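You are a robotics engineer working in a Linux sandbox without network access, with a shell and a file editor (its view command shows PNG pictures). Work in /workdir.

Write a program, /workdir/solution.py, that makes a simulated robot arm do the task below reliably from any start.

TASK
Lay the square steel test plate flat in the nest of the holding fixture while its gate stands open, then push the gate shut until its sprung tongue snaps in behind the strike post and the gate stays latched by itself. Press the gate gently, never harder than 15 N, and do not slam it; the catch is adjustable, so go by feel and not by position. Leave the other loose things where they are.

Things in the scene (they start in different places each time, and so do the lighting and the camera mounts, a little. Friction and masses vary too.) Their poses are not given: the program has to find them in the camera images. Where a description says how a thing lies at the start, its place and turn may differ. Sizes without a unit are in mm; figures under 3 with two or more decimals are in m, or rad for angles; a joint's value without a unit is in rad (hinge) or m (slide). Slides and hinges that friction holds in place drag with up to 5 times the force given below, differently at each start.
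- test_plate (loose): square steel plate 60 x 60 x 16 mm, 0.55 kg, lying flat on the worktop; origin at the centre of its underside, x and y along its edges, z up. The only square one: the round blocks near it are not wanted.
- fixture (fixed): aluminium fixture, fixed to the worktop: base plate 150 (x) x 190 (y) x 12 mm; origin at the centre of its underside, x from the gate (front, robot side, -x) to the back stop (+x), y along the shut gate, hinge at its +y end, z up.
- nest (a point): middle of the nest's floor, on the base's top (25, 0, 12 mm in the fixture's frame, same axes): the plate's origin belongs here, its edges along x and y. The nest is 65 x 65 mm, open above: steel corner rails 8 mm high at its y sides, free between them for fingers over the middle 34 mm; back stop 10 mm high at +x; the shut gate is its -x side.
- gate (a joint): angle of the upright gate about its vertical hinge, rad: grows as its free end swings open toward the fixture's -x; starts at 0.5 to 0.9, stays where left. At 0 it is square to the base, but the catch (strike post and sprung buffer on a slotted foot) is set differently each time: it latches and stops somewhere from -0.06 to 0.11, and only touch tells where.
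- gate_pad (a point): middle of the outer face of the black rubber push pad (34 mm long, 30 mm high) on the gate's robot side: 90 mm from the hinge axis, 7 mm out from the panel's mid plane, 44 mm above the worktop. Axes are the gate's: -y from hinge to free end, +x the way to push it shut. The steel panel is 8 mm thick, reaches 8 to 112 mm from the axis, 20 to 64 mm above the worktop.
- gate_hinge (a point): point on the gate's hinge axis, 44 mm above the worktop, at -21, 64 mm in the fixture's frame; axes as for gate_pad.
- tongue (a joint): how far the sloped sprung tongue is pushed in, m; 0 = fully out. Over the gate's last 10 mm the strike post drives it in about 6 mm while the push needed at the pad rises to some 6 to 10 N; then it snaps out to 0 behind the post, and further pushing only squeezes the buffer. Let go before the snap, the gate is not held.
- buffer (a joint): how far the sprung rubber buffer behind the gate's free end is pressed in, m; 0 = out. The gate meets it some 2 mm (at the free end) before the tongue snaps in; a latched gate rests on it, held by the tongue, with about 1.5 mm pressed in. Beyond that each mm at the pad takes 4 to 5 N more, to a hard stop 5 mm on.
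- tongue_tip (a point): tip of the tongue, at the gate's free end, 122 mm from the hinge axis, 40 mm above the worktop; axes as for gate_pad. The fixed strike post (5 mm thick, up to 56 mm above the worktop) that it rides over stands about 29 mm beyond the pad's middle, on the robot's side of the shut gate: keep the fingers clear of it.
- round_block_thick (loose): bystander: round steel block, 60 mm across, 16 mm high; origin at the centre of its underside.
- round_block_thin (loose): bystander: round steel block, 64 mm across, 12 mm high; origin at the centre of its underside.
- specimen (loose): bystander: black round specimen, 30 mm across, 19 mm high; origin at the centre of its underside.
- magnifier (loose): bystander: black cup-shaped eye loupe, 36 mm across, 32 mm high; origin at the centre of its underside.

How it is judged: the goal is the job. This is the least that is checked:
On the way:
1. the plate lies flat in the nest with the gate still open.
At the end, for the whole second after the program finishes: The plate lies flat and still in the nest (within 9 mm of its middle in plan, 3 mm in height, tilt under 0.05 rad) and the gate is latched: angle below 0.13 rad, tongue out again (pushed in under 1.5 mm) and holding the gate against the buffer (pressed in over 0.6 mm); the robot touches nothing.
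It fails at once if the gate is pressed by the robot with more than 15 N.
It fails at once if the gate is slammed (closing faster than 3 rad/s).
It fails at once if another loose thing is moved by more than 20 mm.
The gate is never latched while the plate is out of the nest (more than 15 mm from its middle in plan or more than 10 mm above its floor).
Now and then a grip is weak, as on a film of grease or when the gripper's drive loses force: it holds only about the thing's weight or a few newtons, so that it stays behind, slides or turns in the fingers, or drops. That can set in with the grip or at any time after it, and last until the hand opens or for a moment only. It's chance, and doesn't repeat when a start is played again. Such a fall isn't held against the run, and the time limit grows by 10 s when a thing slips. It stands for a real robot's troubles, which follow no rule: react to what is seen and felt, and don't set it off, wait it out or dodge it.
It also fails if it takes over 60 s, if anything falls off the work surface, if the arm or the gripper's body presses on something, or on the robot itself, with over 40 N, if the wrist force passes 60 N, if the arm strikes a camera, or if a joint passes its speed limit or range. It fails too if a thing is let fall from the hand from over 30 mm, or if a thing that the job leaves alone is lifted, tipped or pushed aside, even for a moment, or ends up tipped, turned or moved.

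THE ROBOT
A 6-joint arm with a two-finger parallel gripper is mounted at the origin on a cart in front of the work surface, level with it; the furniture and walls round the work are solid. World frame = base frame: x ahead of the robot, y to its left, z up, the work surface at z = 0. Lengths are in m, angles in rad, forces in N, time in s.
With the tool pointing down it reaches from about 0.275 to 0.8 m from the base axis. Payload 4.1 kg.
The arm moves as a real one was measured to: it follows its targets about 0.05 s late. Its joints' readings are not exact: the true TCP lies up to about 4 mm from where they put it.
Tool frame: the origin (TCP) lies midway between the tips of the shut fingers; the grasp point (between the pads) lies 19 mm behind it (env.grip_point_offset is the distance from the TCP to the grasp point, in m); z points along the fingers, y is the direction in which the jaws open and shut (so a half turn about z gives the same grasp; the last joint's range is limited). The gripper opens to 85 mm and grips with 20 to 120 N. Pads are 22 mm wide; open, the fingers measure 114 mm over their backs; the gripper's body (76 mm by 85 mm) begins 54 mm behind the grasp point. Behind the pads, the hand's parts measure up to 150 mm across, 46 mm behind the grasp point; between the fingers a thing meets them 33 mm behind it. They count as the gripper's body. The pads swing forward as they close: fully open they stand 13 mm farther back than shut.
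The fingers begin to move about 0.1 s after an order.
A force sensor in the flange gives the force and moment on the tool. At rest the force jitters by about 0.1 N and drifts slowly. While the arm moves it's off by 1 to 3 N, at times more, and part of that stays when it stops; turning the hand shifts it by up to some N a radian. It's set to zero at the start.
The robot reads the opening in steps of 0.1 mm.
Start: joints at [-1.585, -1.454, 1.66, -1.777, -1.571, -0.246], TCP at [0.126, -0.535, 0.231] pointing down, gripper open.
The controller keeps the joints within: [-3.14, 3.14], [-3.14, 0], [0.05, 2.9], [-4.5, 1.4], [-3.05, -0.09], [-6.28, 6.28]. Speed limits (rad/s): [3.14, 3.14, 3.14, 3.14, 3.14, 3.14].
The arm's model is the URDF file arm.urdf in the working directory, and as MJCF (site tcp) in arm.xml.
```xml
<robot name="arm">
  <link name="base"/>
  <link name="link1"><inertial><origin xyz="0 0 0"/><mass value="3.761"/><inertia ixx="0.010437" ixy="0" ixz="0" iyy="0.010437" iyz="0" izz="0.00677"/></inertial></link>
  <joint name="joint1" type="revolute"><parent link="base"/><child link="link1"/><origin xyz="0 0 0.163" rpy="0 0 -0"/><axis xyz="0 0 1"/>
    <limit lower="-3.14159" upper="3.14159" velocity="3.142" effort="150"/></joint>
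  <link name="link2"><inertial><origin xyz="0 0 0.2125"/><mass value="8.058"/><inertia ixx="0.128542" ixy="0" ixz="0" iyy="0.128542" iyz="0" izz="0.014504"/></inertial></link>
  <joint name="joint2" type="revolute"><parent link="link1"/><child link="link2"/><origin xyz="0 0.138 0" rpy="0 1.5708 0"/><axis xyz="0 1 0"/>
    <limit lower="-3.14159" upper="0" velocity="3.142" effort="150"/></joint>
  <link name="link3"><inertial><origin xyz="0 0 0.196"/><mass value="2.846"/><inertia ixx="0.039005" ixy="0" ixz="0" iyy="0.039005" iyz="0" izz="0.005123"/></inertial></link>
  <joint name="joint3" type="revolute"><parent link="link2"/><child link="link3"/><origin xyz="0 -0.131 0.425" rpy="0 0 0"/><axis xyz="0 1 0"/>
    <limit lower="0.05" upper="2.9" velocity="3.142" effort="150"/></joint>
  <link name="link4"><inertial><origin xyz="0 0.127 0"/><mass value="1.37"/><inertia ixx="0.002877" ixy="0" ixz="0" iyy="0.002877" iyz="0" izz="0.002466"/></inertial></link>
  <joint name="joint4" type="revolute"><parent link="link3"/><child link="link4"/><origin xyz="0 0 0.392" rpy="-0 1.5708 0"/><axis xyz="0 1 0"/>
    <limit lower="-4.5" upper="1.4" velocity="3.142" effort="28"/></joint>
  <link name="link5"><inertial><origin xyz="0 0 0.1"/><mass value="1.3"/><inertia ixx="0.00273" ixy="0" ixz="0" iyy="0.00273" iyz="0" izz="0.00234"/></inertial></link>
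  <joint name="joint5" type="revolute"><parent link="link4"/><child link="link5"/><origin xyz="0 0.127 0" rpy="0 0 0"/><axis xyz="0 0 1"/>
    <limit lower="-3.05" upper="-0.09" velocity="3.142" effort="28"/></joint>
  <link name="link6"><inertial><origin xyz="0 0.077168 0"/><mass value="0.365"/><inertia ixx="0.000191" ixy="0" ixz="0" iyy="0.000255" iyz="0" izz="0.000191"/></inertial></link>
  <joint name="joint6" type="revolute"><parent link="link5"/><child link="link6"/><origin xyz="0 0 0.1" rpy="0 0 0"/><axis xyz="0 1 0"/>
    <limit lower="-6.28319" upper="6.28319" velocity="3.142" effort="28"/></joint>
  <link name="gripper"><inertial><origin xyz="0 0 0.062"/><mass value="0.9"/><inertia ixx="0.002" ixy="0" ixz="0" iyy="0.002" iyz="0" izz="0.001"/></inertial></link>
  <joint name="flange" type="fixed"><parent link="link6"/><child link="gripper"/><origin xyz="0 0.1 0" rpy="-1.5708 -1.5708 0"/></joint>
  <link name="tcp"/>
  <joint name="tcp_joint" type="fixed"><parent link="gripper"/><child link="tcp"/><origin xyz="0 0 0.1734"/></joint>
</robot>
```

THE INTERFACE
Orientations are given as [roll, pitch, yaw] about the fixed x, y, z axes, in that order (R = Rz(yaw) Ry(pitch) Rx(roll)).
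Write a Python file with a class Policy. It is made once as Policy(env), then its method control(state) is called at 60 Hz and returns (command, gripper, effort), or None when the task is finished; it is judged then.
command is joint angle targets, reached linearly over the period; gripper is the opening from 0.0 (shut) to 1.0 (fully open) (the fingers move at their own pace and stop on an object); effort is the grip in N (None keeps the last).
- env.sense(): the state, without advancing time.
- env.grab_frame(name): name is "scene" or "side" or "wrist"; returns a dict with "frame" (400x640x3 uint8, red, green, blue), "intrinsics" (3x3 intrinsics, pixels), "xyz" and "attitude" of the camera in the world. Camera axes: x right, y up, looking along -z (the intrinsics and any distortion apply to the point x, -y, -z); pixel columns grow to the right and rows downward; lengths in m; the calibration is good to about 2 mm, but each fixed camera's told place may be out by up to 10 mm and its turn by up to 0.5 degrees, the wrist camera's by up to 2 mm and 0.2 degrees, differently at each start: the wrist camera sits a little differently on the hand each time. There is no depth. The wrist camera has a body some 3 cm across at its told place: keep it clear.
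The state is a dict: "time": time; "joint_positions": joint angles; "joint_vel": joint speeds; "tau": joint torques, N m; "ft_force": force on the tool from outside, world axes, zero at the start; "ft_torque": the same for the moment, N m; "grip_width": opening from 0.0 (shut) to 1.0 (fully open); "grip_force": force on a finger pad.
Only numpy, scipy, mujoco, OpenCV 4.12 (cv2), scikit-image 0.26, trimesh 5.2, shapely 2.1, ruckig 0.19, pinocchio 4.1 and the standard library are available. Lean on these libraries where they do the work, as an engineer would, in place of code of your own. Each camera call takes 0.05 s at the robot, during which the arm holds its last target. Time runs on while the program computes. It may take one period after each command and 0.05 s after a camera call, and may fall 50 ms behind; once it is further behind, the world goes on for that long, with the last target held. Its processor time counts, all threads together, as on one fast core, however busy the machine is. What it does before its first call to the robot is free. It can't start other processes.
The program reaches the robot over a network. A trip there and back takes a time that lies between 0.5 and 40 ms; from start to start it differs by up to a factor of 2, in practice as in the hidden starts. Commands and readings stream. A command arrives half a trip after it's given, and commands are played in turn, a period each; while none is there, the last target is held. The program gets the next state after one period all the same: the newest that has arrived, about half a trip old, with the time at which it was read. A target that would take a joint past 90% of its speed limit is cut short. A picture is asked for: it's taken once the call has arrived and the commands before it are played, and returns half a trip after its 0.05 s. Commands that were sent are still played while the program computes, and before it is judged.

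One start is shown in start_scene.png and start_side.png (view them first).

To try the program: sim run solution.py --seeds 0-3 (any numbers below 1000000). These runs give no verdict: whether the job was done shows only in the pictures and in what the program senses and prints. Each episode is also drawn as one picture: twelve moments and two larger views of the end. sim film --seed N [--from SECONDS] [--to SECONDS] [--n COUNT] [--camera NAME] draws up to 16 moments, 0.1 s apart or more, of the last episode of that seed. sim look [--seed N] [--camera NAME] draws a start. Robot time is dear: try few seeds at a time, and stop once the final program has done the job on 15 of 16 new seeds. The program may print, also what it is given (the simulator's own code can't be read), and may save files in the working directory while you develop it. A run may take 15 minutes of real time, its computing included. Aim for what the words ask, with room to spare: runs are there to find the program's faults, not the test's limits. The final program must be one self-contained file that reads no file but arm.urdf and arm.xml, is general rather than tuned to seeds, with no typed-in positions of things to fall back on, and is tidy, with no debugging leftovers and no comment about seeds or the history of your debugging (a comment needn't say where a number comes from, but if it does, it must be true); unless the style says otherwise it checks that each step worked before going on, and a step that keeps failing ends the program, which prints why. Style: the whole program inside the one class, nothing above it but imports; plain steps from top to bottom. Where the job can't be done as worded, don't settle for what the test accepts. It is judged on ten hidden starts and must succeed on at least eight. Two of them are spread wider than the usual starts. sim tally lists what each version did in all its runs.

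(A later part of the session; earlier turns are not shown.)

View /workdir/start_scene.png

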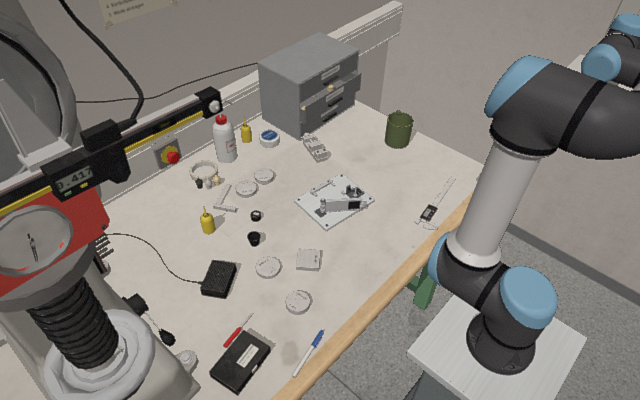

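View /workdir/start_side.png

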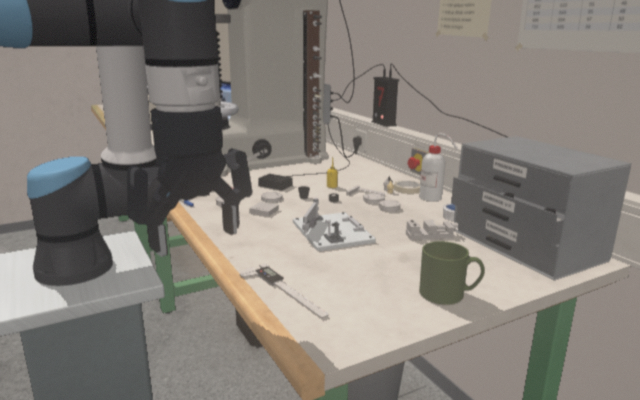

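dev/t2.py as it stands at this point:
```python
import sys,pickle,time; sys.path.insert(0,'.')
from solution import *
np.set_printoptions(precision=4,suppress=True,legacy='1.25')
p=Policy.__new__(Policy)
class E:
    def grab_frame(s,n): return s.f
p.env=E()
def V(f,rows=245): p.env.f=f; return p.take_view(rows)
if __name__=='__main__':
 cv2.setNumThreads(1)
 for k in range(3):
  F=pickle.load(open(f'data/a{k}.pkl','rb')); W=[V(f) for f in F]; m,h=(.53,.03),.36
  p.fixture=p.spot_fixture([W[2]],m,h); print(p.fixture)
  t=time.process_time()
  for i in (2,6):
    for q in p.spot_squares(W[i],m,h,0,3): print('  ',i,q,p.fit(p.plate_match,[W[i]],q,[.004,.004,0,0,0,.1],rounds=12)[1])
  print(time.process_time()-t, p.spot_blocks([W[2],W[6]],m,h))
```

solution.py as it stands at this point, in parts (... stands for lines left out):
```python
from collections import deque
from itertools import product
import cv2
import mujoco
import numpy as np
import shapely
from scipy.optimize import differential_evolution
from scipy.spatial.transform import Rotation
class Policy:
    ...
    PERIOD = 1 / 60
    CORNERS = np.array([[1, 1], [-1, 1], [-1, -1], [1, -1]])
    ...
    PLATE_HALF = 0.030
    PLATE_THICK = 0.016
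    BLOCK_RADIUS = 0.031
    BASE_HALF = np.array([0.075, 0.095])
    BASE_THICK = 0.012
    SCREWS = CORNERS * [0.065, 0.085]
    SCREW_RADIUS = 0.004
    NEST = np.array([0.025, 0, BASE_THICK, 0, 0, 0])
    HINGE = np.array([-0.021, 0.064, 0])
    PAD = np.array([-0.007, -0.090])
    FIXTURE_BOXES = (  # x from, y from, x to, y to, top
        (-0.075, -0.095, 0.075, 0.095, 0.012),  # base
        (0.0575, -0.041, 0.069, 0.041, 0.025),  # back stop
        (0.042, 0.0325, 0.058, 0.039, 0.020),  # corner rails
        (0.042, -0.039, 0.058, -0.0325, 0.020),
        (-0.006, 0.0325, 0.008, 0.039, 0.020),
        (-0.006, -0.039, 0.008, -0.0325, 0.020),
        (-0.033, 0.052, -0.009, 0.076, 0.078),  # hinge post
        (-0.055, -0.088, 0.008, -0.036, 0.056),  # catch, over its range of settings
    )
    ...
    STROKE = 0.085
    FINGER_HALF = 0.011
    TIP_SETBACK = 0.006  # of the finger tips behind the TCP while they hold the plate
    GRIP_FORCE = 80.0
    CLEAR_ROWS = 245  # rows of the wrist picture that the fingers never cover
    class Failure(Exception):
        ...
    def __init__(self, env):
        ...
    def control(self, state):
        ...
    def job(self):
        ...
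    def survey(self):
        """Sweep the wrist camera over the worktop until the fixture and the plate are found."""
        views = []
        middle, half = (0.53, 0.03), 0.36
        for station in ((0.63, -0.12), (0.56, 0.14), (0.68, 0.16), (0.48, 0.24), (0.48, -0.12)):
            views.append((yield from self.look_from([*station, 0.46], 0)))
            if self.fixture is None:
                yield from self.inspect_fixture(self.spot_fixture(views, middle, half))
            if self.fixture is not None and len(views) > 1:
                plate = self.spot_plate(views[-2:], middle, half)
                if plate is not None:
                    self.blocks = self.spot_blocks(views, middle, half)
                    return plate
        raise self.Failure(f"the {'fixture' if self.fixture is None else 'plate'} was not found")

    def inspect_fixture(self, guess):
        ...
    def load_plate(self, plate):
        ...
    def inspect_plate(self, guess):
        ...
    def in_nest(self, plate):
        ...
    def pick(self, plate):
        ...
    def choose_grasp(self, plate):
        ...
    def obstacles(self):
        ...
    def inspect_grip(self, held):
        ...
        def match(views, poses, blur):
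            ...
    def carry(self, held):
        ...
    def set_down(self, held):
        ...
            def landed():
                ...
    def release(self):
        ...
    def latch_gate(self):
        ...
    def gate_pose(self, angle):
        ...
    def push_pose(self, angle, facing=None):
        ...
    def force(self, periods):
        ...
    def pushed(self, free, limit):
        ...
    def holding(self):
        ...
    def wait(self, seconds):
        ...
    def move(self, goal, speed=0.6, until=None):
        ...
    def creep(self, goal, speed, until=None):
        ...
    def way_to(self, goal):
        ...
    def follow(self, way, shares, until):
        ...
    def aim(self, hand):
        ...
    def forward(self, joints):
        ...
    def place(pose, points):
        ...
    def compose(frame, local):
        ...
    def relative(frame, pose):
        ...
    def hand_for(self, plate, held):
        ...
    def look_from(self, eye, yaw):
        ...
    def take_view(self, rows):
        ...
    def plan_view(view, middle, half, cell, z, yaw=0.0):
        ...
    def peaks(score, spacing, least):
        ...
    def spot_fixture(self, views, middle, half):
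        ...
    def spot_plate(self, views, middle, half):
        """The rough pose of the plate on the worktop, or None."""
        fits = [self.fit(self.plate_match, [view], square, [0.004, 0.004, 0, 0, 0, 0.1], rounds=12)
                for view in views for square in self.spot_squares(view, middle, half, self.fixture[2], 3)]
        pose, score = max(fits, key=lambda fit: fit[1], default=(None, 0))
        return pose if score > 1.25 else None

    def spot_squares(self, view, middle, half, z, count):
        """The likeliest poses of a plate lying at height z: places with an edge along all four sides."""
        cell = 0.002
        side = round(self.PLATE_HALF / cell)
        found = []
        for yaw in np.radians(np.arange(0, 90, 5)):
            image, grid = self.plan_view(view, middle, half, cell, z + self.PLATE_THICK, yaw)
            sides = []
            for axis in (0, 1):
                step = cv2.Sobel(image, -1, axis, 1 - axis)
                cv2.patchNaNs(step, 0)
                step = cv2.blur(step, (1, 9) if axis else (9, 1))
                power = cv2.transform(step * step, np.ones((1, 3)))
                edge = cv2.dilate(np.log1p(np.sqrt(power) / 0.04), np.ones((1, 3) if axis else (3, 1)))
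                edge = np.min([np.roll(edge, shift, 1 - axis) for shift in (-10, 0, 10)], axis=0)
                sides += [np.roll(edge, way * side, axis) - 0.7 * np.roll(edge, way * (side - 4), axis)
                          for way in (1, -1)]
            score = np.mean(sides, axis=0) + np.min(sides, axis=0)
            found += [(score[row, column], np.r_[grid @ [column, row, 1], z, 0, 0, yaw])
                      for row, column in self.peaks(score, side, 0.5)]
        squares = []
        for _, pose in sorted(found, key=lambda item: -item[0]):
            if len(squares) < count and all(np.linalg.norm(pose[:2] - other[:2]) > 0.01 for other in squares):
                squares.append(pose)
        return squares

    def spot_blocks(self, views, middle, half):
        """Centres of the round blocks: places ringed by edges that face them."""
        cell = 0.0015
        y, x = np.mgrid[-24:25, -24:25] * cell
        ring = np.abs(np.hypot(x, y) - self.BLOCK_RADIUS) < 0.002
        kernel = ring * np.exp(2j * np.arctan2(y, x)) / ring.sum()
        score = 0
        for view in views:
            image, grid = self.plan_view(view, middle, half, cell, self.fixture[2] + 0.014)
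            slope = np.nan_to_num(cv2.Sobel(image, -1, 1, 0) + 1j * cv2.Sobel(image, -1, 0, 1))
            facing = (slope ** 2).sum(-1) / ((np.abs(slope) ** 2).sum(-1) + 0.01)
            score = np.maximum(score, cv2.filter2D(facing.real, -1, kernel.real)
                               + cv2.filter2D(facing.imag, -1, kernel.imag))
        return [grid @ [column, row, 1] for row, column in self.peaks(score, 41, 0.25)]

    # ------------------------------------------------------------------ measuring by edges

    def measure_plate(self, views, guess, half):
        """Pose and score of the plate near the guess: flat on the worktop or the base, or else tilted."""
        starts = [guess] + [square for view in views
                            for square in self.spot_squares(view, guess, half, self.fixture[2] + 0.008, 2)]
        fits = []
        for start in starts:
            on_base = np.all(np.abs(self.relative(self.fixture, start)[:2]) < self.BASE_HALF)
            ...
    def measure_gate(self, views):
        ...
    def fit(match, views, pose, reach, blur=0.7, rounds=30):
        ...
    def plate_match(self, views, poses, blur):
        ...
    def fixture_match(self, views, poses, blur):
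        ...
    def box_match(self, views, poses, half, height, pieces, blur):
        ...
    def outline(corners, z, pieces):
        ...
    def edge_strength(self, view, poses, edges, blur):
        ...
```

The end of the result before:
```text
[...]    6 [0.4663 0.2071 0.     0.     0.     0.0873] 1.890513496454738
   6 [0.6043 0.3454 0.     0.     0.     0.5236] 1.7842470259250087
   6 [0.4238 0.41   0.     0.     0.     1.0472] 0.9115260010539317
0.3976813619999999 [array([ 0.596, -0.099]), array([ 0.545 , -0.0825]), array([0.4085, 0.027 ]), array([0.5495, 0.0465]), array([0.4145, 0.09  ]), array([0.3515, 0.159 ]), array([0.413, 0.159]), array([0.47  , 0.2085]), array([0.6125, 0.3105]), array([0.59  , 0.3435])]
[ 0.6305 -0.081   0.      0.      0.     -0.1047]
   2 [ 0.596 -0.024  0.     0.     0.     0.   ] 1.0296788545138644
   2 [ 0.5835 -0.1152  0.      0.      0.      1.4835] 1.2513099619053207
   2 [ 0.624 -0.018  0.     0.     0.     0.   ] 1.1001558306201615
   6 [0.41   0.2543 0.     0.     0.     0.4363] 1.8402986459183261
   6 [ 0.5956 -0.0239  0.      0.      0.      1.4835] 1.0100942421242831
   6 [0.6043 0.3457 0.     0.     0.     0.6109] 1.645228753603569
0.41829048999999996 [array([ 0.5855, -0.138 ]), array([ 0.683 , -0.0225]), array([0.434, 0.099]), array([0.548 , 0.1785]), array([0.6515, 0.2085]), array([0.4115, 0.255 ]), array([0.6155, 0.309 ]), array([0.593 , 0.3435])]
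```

```bash
cd /workdir; python - <<'E'
s=open('solution.py').read()
s=s.replace('''            score = np.mean(sides, axis=0) + np.min(sides, axis=0)
''','''            bright = cv2.blur((image[..., 0] > black).astype(np.float32), (side, side)) > 0.7
            score = bright * (np.mean(sides, axis=0) + np.min(sides, axis=0))
''')
s=s.replace('''        side = round(self.PLATE_HALF / cell)
''','''        side = round(self.PLATE_HALF / cell)
        black = np.median(view["image"][..., 0]) - 0.45
''')
s=s.replace("height z: places with","height z: bright places with")
a=s.index('    def spot_blocks'); b=s.index('    # ------------------------------------------------------------------ measuring')
s=s[:a]+'''    def spot_blocks(self, views, middle, half):
        """Centres of the round blocks: places ringed all round by edges that face them."""
        cell = 0.0015
        y, x = np.mgrid[-24:25, -24:25] * cell
        bearing = np.arctan2(y, x)
        ring = np.abs(np.hypot(x, y) - self.BLOCK_RADIUS) < 0.002
        arcs = [ring & (np.cos(bearing - a) > np.cos(np.pi / 12)) for a in np.arange(12) * np.pi / 6]
        score = 0
        for view in views:
            image, grid = self.plan_view(view, middle, half, cell, self.fixture[2] + 0.014)
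            slope = np.nan_to_num(cv2.Sobel(image, -1, 1, 0) + 1j * cv2.Sobel(image, -1, 0, 1))
            facing = (slope ** 2).sum(-1) / ((np.abs(slope) ** 2).sum(-1) + 0.01)
            shares = [(cv2.filter2D(facing.real, -1, arc * np.cos(2 * bearing))
                       + cv2.filter2D(facing.imag, -1, arc * np.sin(2 * bearing))) / arc.sum() for arc in arcs]
            score = np.maximum(score, np.sort(shares, axis=0)[2])
        self.bs=score
        return [grid @ [column, row, 1] for row, column in self.peaks(score, 41, 0.12)]

'''+s[b:]
open('solution.py','w').write(s)
s=open('dev/t2.py').read()
s+="  print(time.process_time()-t,[round(p.bs[r,c],2) for r,c in p.peaks(p.bs,41,.12)])\n"
open('dev/t2.py','w').write(s)
E
OMP_NUM_THREADS=1 python dev/t2.py
```

```text
[ 0.5945 -0.1695  0.      0.      0.      0.2269]
   2 [0.517  0.014  0.     0.     0.     1.3963] 1.926347696133645
   2 [ 0.5187 -0.1152  0.      0.      0.      0.6981] 0.9450634839697981
   2 [ 0.5455 -0.1129  0.      0.      0.      0.2618] 1.110592037789923
   6 [0.5176 0.0147 0.     0.     0.     1.309 ] 1.9099249637440643
   6 [ 0.5392 -0.1174  0.      0.      0.      1.4835] 1.027076408516276
   6 [ 0.607  -0.0974  0.      0.      0.      0.4363] 1.1894516900608856
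0.46619253000000005 [array([0.5765, 0.1335]), array([0.479, 0.24 ])]
1.2392887970000002 [0.63, 0.58]
[ 0.5675 -0.0255  0.      0.      0.     -0.2094]
   2 [0.47  0.194 0.    0.    0.    0.   ] 1.5547615428763824
   2 [ 0.596 -0.092  0.     0.     0.     0.   ] 1.1606282629158662
   2 [ 0.5476 -0.0889  0.      0.      0.      1.3963] 1.023880650259032
   6 [0.4663 0.2071 0.     0.     0.     0.0873] 1.890513496454738
   6 [0.5413 0.0493 0.     0.     0.     1.2217] 1.0208907137997305
   6 [0.4086 0.1571 0.     0.     0.     1.4835] 1.1445387047706665
0.4427026060000001 [array([ 0.5315, -0.084 ]), array([0.551, 0.048]), array([0.413 , 0.0885]), array([0.4685, 0.2085])]
1.2038105300000002 [0.14, 0.13, 0.41, 0.18]
[ 0.6305 -0.081   0.      0.      0.     -0.1047]
   2 [ 0.596 -0.024  0.     0.     0.     0.   ] 1.0296788545138644
   2 [ 0.5835 -0.1152  0.      0.      0.      1.4835] 1.2513099619053207
   2 [ 0.5709 -0.1288  0.      0.      0.      0.5236] 0.922109048464996
   6 [0.41   0.2543 0.     0.     0.     0.4363] 1.8402986459183261
   6 [ 0.5956 -0.0239  0.      0.      0.      1.4835] 1.0100942421242831
   6 [ 0.6146 -0.0818  0.      0.      0.      1.4835] 1.049511604761449
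0.4348491179999998 [array([ 0.593, -0.138]), array([ 0.6815, -0.0225]), array([0.434, 0.099]), array([0.548 , 0.1785])]
1.196248014 [0.22, 0.16, 0.47, 0.52]
```

```bash
cd /workdir; python - <<'E'
s=open('solution.py').read()
s=s.replace("        self.bs=score\n","").replace("41, 0.12)","41, 0.26)")
s=s.replace("(0.56, 0.14), (0.68, 0.16), (0.48, 0.24), (0.48, -0.12)","(0.52, 0.14), (0.66, 0.16), (0.45, 0.24), (0.46, -0.12)")
s=s.replace("self.spot_blocks(views, middle, half)","self.spot_blocks(views, plate, 0.22)")
s=s.replace("return pose if score > 1.25 else None","return pose if score > 1.4 else None")
open('solution.py','w').write(s)
E
cat > dev/go.sh <<'E'
#!/bin/bash
cd /workdir; cat solution.py dev/wrap.py $2 > dev/logged.py; sim run dev/logged.py --seeds $1
E
chmod +x dev/go.sh; dev/go.sh 1
```

```text
seed 1: ran (44.35 s, 2.09 s of it while the program computed)
  peaks (forces smoothed over 0.04 s; joint_speed as a share of its limit): {'wrist_N': 17.77, 'joint_speed': 0.76}
  printed:
    3.0 measure_gate 0.7199999999999996
    3.0 inspect_fixture (array([ 0.5938, -0.1699, -0.001 ,  0.    ,  0.    ,  0.2221]), 0.7199999999999996, 2.061273545026779)
    4.5 spot_plate (array([ 0.5175,  0.0117, -0.001 ,  0.    ,  0.    ,  1.3183]), array([1.75, 1.07, 1.19, 1.87, 1.44, 0.71]))
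    4.5 spot_blocks 1
    7.1 measure_plate (array([-0.0596,  0.1952, -0.0113,  0.    ,  0.    ,  1.0935]), 'flat/tilt', 1.87, 1.89)
    7.1 choose_grasp (array([ 0.5171,  0.0129, -0.0023,  0.    ,  0.    , -0.2552]), 0.076)
    10.5 inspect_grip None
    12.9 measure_plate (array([-0.0586,  0.1964, -0.0112,  0.    ,  0.    ,  1.0903]), 'flat/tilt', 1.88, 1.92)
    The plate is not in the nest: picking it up again.
    12.9 choose_grasp (array([ 0.5178,  0.0143, -0.0022,  0.    ,  0.    , -0.2584]), 0.076)
    16.3 inspect_grip (array([ 0.0001,  0.0017, -0.0017,  0.    ,  0.    ,  0.003 ]), 2.05, 2.12, 0.018)
    18.1 carry True
    18.3 inspect_grip (array([-0.0003,  0.0018, -0.0025,  0.    ,  0.    ,  0.0044]), 2.15, 2.22, 0.035)
    20.5 set_down [ 0.0003 -0.0018  0.0001  0.      0.     -0.0044]
    22.9 measure_plate (array([ 0.0007,  0.0008, -0.0015,  0.    ,  0.    , -0.0001]), 'flat/tilt', 2.01, 2.1)
    22.9 measure_gate 0.6999999999999996
    43.0 measure_gate 0.039999999999999925
    0.039999999999999925
    43.0 latch_gate None
    Done: the plate is in the nest and the gate is latched.
    data/r003.pkl
seed 1 drawn, picture: /workdir/pics/film_5_1.png
1 run
```

```bash
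cd /workdir; python -c "import matplotlib" ; cat > dev/plot.py <<'E'
import sys,pickle,numpy as np,cv2
def panel(x,ys,w=1400,h=300,title=''):
    im=np.full((h,w,3),255,np.uint8); lo=min(y.min() for y in ys); hi=max(y.max() for y in ys)+1e-6
    X=lambda v:50+(v-x.min())/np.ptp(x)*(w-60); Y=lambda v:h-20-(v-lo)/(hi-lo)*(h-30)
    def ticks(a,b,n):
        s=min(k*10.**e for e in range(-4,3) for k in (1,2,5) if k*10.**e>(b-a)/n); return np.arange(np.ceil(a/s)*s,b,s)
    for t in ticks(x.min(),x.max(),w/45): cv2.line(im,(int(X(t)),0),(int(X(t)),h-20),(225,)*3); cv2.putText(im,'%g'%round(t,3),(int(X(t))-8,h-5),0,.4,0)
    for t in ticks(lo,hi,14): cv2.line(im,(50,int(Y(t))),(w,int(Y(t))),(225,)*3); cv2.putText(im,'%g'%round(t,3),(2,int(Y(t))+4),0,.4,0)
    for y,c in zip(ys,[(0,0,220),(0,150,0),(220,0,0),(0,0,0)]): cv2.polylines(im,[np.c_[X(x),Y(y)].astype(np.int32)],False,c,1,cv2.LINE_AA)
    cv2.putText(im,title,(60,15),0,.5,0); return im
if __name__=='__main__':
    L=pickle.load(open(sys.argv[1],'rb'))['log']; t=L[:,0]; g=t>float(sys.argv[2]); g&=L[:,3]<.04
    yaw=L[g,6][-1]; a=np.array([np.cos(yaw),np.sin(yaw)]); b=np.array([-a[1],a[0]])
    cv2.imwrite('/tmp/m.png',np.vstack([panel(t,list(L[:,7:10].T),title='F'),panel(t,[L[:,13]*85,L[:,14],np.minimum(L[:,3],.1)*1000],title='width gripF z'),panel(t[g],[-L[g,7:9]@a,L[g,7:9]@b],title='press t'),panel(L[g,1:3]@a*1000,[-L[g,7:9]@a],h=400,title='press vs x')]))
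E
python dev/plot.py data/r003.pkl 27
```

View /tmp/m.png

View /workdir/pics/film_5_1.png

```text
Traceback (most recent call last):
  File "<string>", line 1, in <module>
    import matplotlib
ModuleNotFoundError: No module named 'matplotlib'
```

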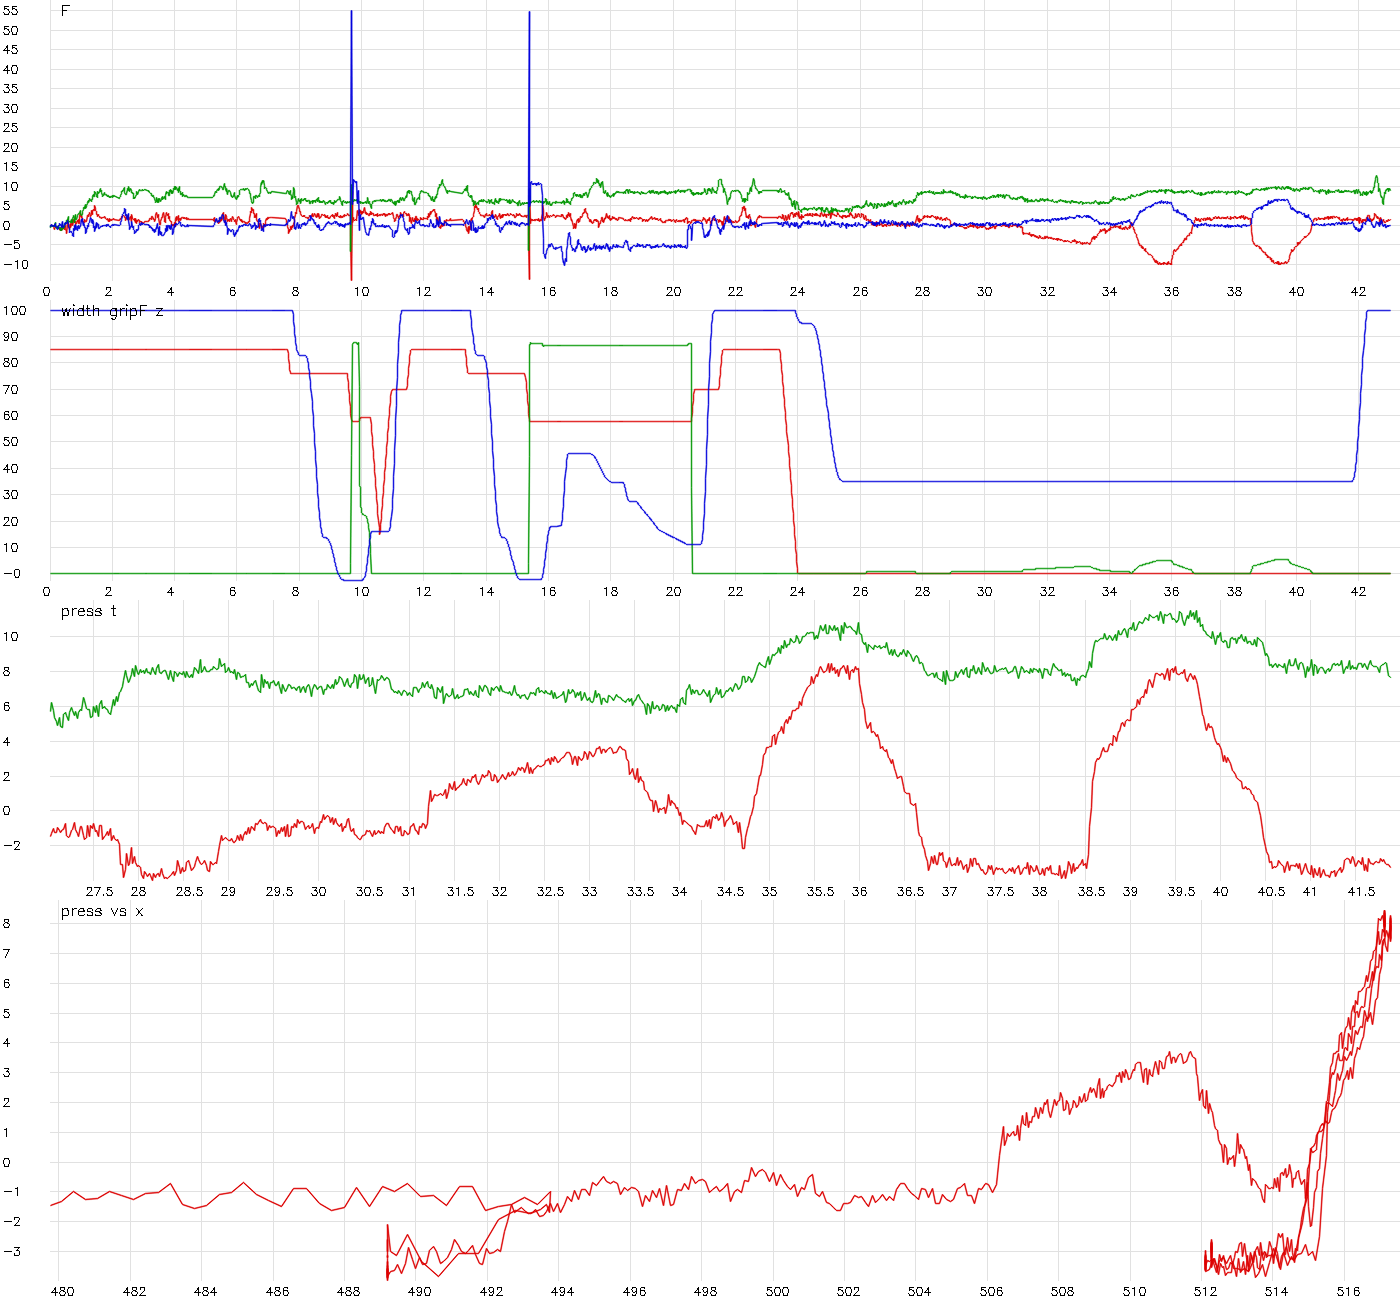

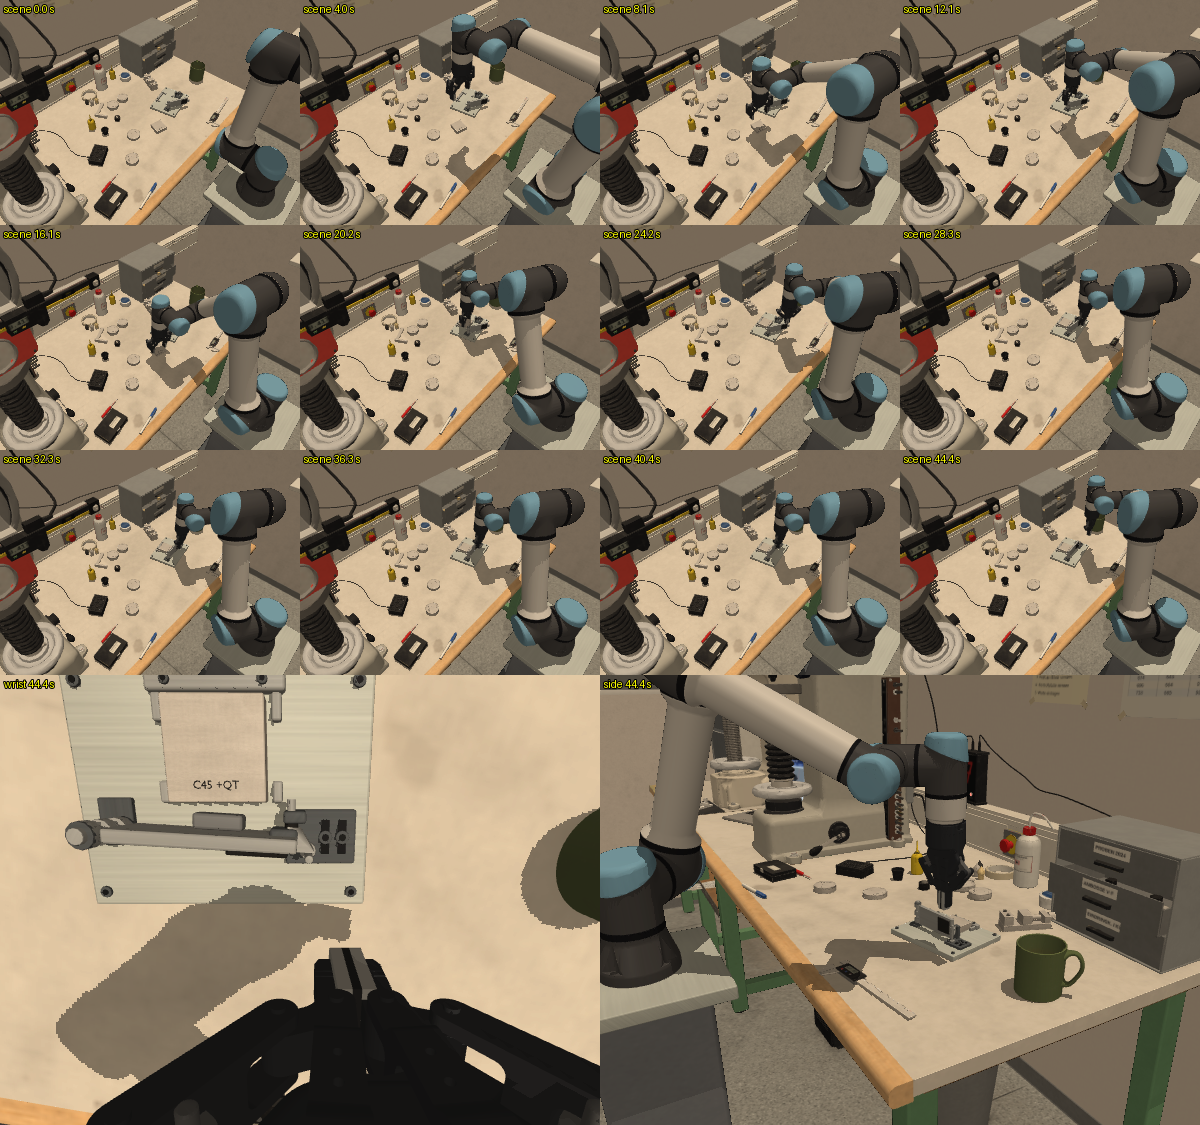

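```bash
cd /workdir; cat > /tmp/a.py <<'E'
import pickle,numpy as np,cv2
from scipy.spatial.transform import Rotation as R
np.set_printoptions(precision=2,suppress=True,linewidth=200)
D=pickle.load(open('data/r003.pkl','rb'));L=D['log'];t=L[:,0]
M=R.from_euler('z',L[t>33][0,6]).as_matrix()
z=L[(t>28.1)&(t<28.4)].mean(0)
for a in list(np.arange(28.5,33,.5))+list(np.arange(33,37,.1))+list(np.arange(38.4,39.6,.1)):
    r=L[(t>a)&(t<a+.1)].mean(0); print('%.1f %.2f'%(a,(r[1:4]@M)[0]*1000),(r[7:10]-z[7:10])@M,(r[10:13]-z[10:13])@M,'%.2f'%r[14])
print(L[(t>15.3)&(t<15.5)][:,[0,7,8,9,13,14]])
print(L[(t>20.3)&(t<20.7)][:,[0,3,7,8,9,13,14]]*[1,1000,1,1,1,85,1])
S=D['shots']; im=[s['frame'][...,::-1] for s in S[-5:]]; im.append(cv2.resize(im[-1][120:220,220:380],None,fx=4,fy=4,interpolation=cv2.INTER_CUBIC))
cv2.imwrite('/tmp/m.png',np.vstack([np.hstack(im[i:i+2]) for i in (0,2,4)]))
E
python /tmp/a.py; sim film --seed 1 --from 30.5 --to 37.5 --n 6 --camera wrist
```

View /tmp/m.png

```text
28.5 490.49 [-0.57 -0.17 -0.19] [ 0.    0.01 -0.  ] 0.00
29.0 493.46 [-1.98 -0.04  0.21] [-0.14  0.45 -0.01] 0.75
29.5 496.43 [-2.51 -0.81  0.4 ] [-0.28  0.47 -0.03] 0.77
30.0 499.41 [-3.24 -0.96  0.26] [-0.29  0.47 -0.03] 0.78
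30.5 502.38 [-2.46 -0.56  0.14] [-0.3   0.47 -0.02] 0.78
31.0 505.35 [-2.75 -1.03 -0.04] [-0.32  0.46 -0.03] 0.79
31.5 507.23 [-5.06 -1.39  1.16] [-0.33  0.97 -0.05] 1.79
32.0 508.47 [-5.62 -1.04  1.14] [-0.39  1.12 -0.05] 2.08
32.5 509.71 [-6.59 -1.14  1.7 ] [-0.42  1.27 -0.06] 2.39
33.0 510.95 [-7.   -1.49  2.17] [-0.43  1.43 -0.06] 2.71
33.1 511.20 [-7.16 -1.55  2.1 ] [-0.43  1.46 -0.06] 2.78
33.2 511.47 [-7.16 -1.42  2.16] [-0.43  1.49 -0.06] 2.85
33.3 511.71 [-7.25 -1.51  2.1 ] [-0.44  1.48 -0.06] 2.81
33.4 511.96 [-6.11 -1.63  1.51] [-0.48  1.22 -0.05] 2.30
33.5 512.21 [-5.56 -1.53  1.03] [-0.53  1.01 -0.05] 1.89
33.6 512.46 [-4.58 -2.01  0.65] [-0.56  0.81 -0.05] 1.50
33.7 512.71 [-3.88 -2.03  0.38] [-0.58  0.72 -0.04] 1.32
33.8 512.95 [-4.   -1.99  0.18] [-0.58  0.72 -0.05] 1.32
33.9 513.20 [-3.93 -2.    0.48] [-0.53  0.69 -0.04] 1.27
34.0 513.45 [-3.11 -1.41  0.07] [-0.37  0.53 -0.04] 0.98
34.1 513.70 [-2.67 -1.03  0.16] [-0.32  0.43 -0.03] 0.79
34.2 513.95 [-2.88 -1.16  0.32] [-0.32  0.43 -0.03] 0.79
34.3 514.19 [-3.1  -1.33  0.47] [-0.31  0.49 -0.03] 0.92
34.4 514.44 [-3.27 -1.2   0.75] [-0.3   0.53 -0.04] 1.00
34.5 514.69 [-3.18 -0.98  0.92] [-0.29  0.51 -0.03] 0.96
34.6 514.94 [-2.55 -0.69  0.8 ] [-0.22  0.31 -0.03] 0.57
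34.7 515.19 [-2.68 -0.4   0.18] [-0.11  0.42 -0.02] 0.79
34.8 515.44 [-4.95  0.15  1.64] [ 0.04  1.01 -0.02] 1.94
34.9 515.68 [-7.06  0.51  3.08] [ 0.2   1.54 -0.02] 2.98
35.0 515.93 [-7.85  1.08  3.61] [ 0.28  1.74 -0.01] 3.38
35.1 516.18 [-8.56  1.49  4.14] [0.35 1.91 0.  ] 3.71
35.2 516.43 [-9.33  1.84  4.57] [0.41 2.08 0.01] 4.06
35.3 516.68 [-10.06   1.94   4.86] [0.47 2.27 0.01] 4.40
35.4 516.92 [-11.04   2.23   5.47] [0.53 2.44 0.02] 4.75
35.5 517.10 [-11.69   2.33   5.71] [0.6  2.61 0.03] 5.09
35.6 517.11 [-11.85   2.49   5.83] [0.62 2.67 0.03] 5.20
35.7 517.11 [-11.74   2.44   5.78] [0.61 2.65 0.03] 5.16
35.8 517.11 [-11.76   2.61   5.63] [0.61 2.65 0.03] 5.16
35.9 517.03 [-11.68   2.43   5.57] [0.6  2.61 0.03] 5.08
36.0 516.74 [-9.28  1.67  4.18] [0.4  2.03 0.02] 3.94
36.1 516.44 [-8.24  1.46  3.49] [0.32 1.72 0.01] 3.32
36.2 516.14 [-7.31  1.49  2.97] [0.31 1.5  0.01] 2.91
36.3 515.84 [-6.43  1.17  2.67] [0.28 1.3  0.01] 2.50
36.4 515.54 [-5.4   1.07  2.11] [ 0.27  1.09 -0.  ] 2.10
36.5 515.24 [-4.38  0.95  1.38] [ 0.24  0.89 -0.  ] 1.71
36.6 514.94 [-2.75  0.73  0.63] [ 0.17  0.44 -0.  ] 0.84
36.7 514.64 [-0.91 -0.06 -0.18] [ 0.02  0.03 -0.01] 0.04
36.8 514.34 [-0.91 -0.23 -0.16] [-0.    0.01 -0.01] 0.00
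36.9 514.04 [-0.86 -0.29  0.02] [-0.   -0.   -0.01] 0.00
38.4 514.80 [-0.62 -0.27 -0.16] [ 0.    0.   -0.01] 0.00
38.5 515.38 [-2.73  0.44  0.83] [ 0.11  0.54 -0.01] 1.06
38.6 515.70 [-6.74  1.88  3.58] [ 0.4   1.59 -0.  ] 3.10
38.7 515.97 [-7.3   2.01  4.23] [0.46 1.76 0.01] 3.44
38.8 516.22 [-8.13  2.14  4.36] [0.51 1.93 0.01] 3.77
38.9 516.47 [-8.81  2.4   4.93] [0.56 2.11 0.02] 4.11
39.0 516.72 [-9.7   2.64  5.22] [0.61 2.28 0.02] 4.46
39.1 516.97 [-10.47   2.98   5.81] [0.66 2.46 0.04] 4.80
39.2 517.21 [-11.24   3.23   6.13] [0.71 2.64 0.04] 5.15
39.3 517.28 [-11.49   3.21   6.37] [0.75 2.77 0.04] 5.41
39.4 517.28 [-11.72   3.2    6.4 ] [0.75 2.76 0.05] 5.40
39.5 517.28 [-11.61   3.1    6.4 ] [0.74 2.76 0.05] 5.38
39.6 517.27 [-11.34   3.26   6.35] [0.75 2.76 0.05] 5.38
[[ 15.31   2.49   5.83   0.33   0.8    0.  ]
 [ 15.32   2.54   5.7    0.41   0.77   0.  ]
 [ 15.34   2.62   5.78   0.07   0.74   0.  ]
 [ 15.36  -1.48  -6.43   6.3    0.72   3.92]
 [ 15.38 -13.97   9.54  54.88   0.69  44.51]
 [ 15.39   7.76   5.78   4.95   0.68  86.98]
 [ 15.41   0.44   6.03   6.02   0.68  86.94]
 [ 15.43   1.71   6.    11.02   0.68  87.51]
 [ 15.44   1.55   5.93  11.13   0.68  87.45]
 [ 15.46   1.3    5.97  10.91   0.68  87.45]
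 [ 15.47   1.25   6.02  10.59   0.68  87.45]
 [ 15.49   1.43   6.08  10.6    0.68  87.45]]
[[20.31 12.    1.34  8.73 -5.75 57.56 86.52]
 [20.32 11.9   1.32  8.8  -5.42 57.56 86.52]
 [20.34 11.8   1.43  9.03 -5.5  57.56 86.52]
 [20.36 11.7   0.7   9.04 -5.69 57.56 86.52]
 [20.38 11.6   1.29  8.53 -5.37 57.56 86.52]
 [20.39 11.5   1.77  8.84 -5.09 57.56 86.52]
 [20.41 11.4   1.58  8.88 -5.59 57.56 86.52]
 [20.43 11.3   1.99  9.03 -5.9  57.56 86.52]
 [20.44 11.2   1.78  8.92 -5.28 57.56 86.52]
 [20.46 11.1   0.43  9.1  -1.16 57.56 87.08]
 [20.48 11.1   0.89  9.08 -1.12 57.56 87.03]
 [20.49 11.1   0.64  9.11  0.08 57.56 87.15]
 [20.51 11.1   0.9   9.11  0.18 57.56 87.17]
 [20.52 11.1   0.92  9.1   0.01 57.56 87.16]
 [20.54 11.1   0.74  9.09 -0.17 57.56 87.16]
 [20.56 11.1   0.45  8.57 -0.82 57.56 87.15]
 [20.57 11.1   0.68  8.95 -0.87 57.56 87.15]
 [20.59 11.1   1.14  8.12 -3.89 59.   32.64]
 [20.61 11.1   1.23  8.5  -0.39 61.1   0.  ]
 [20.62 11.1   1.22  7.96  0.28 63.31  0.  ]
 [20.64 11.1   1.33  8.52  0.53 65.63  0.  ]
 [20.66 11.1   1.43  7.77  0.57 67.95  0.  ]
 [20.68 11.1   1.57  8.18  0.87 69.38  0.  ]
 [20.69 11.1   1.3   7.91  0.66 69.82  0.  ]]
picture: /workdir/pics/part_0_1.png
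```

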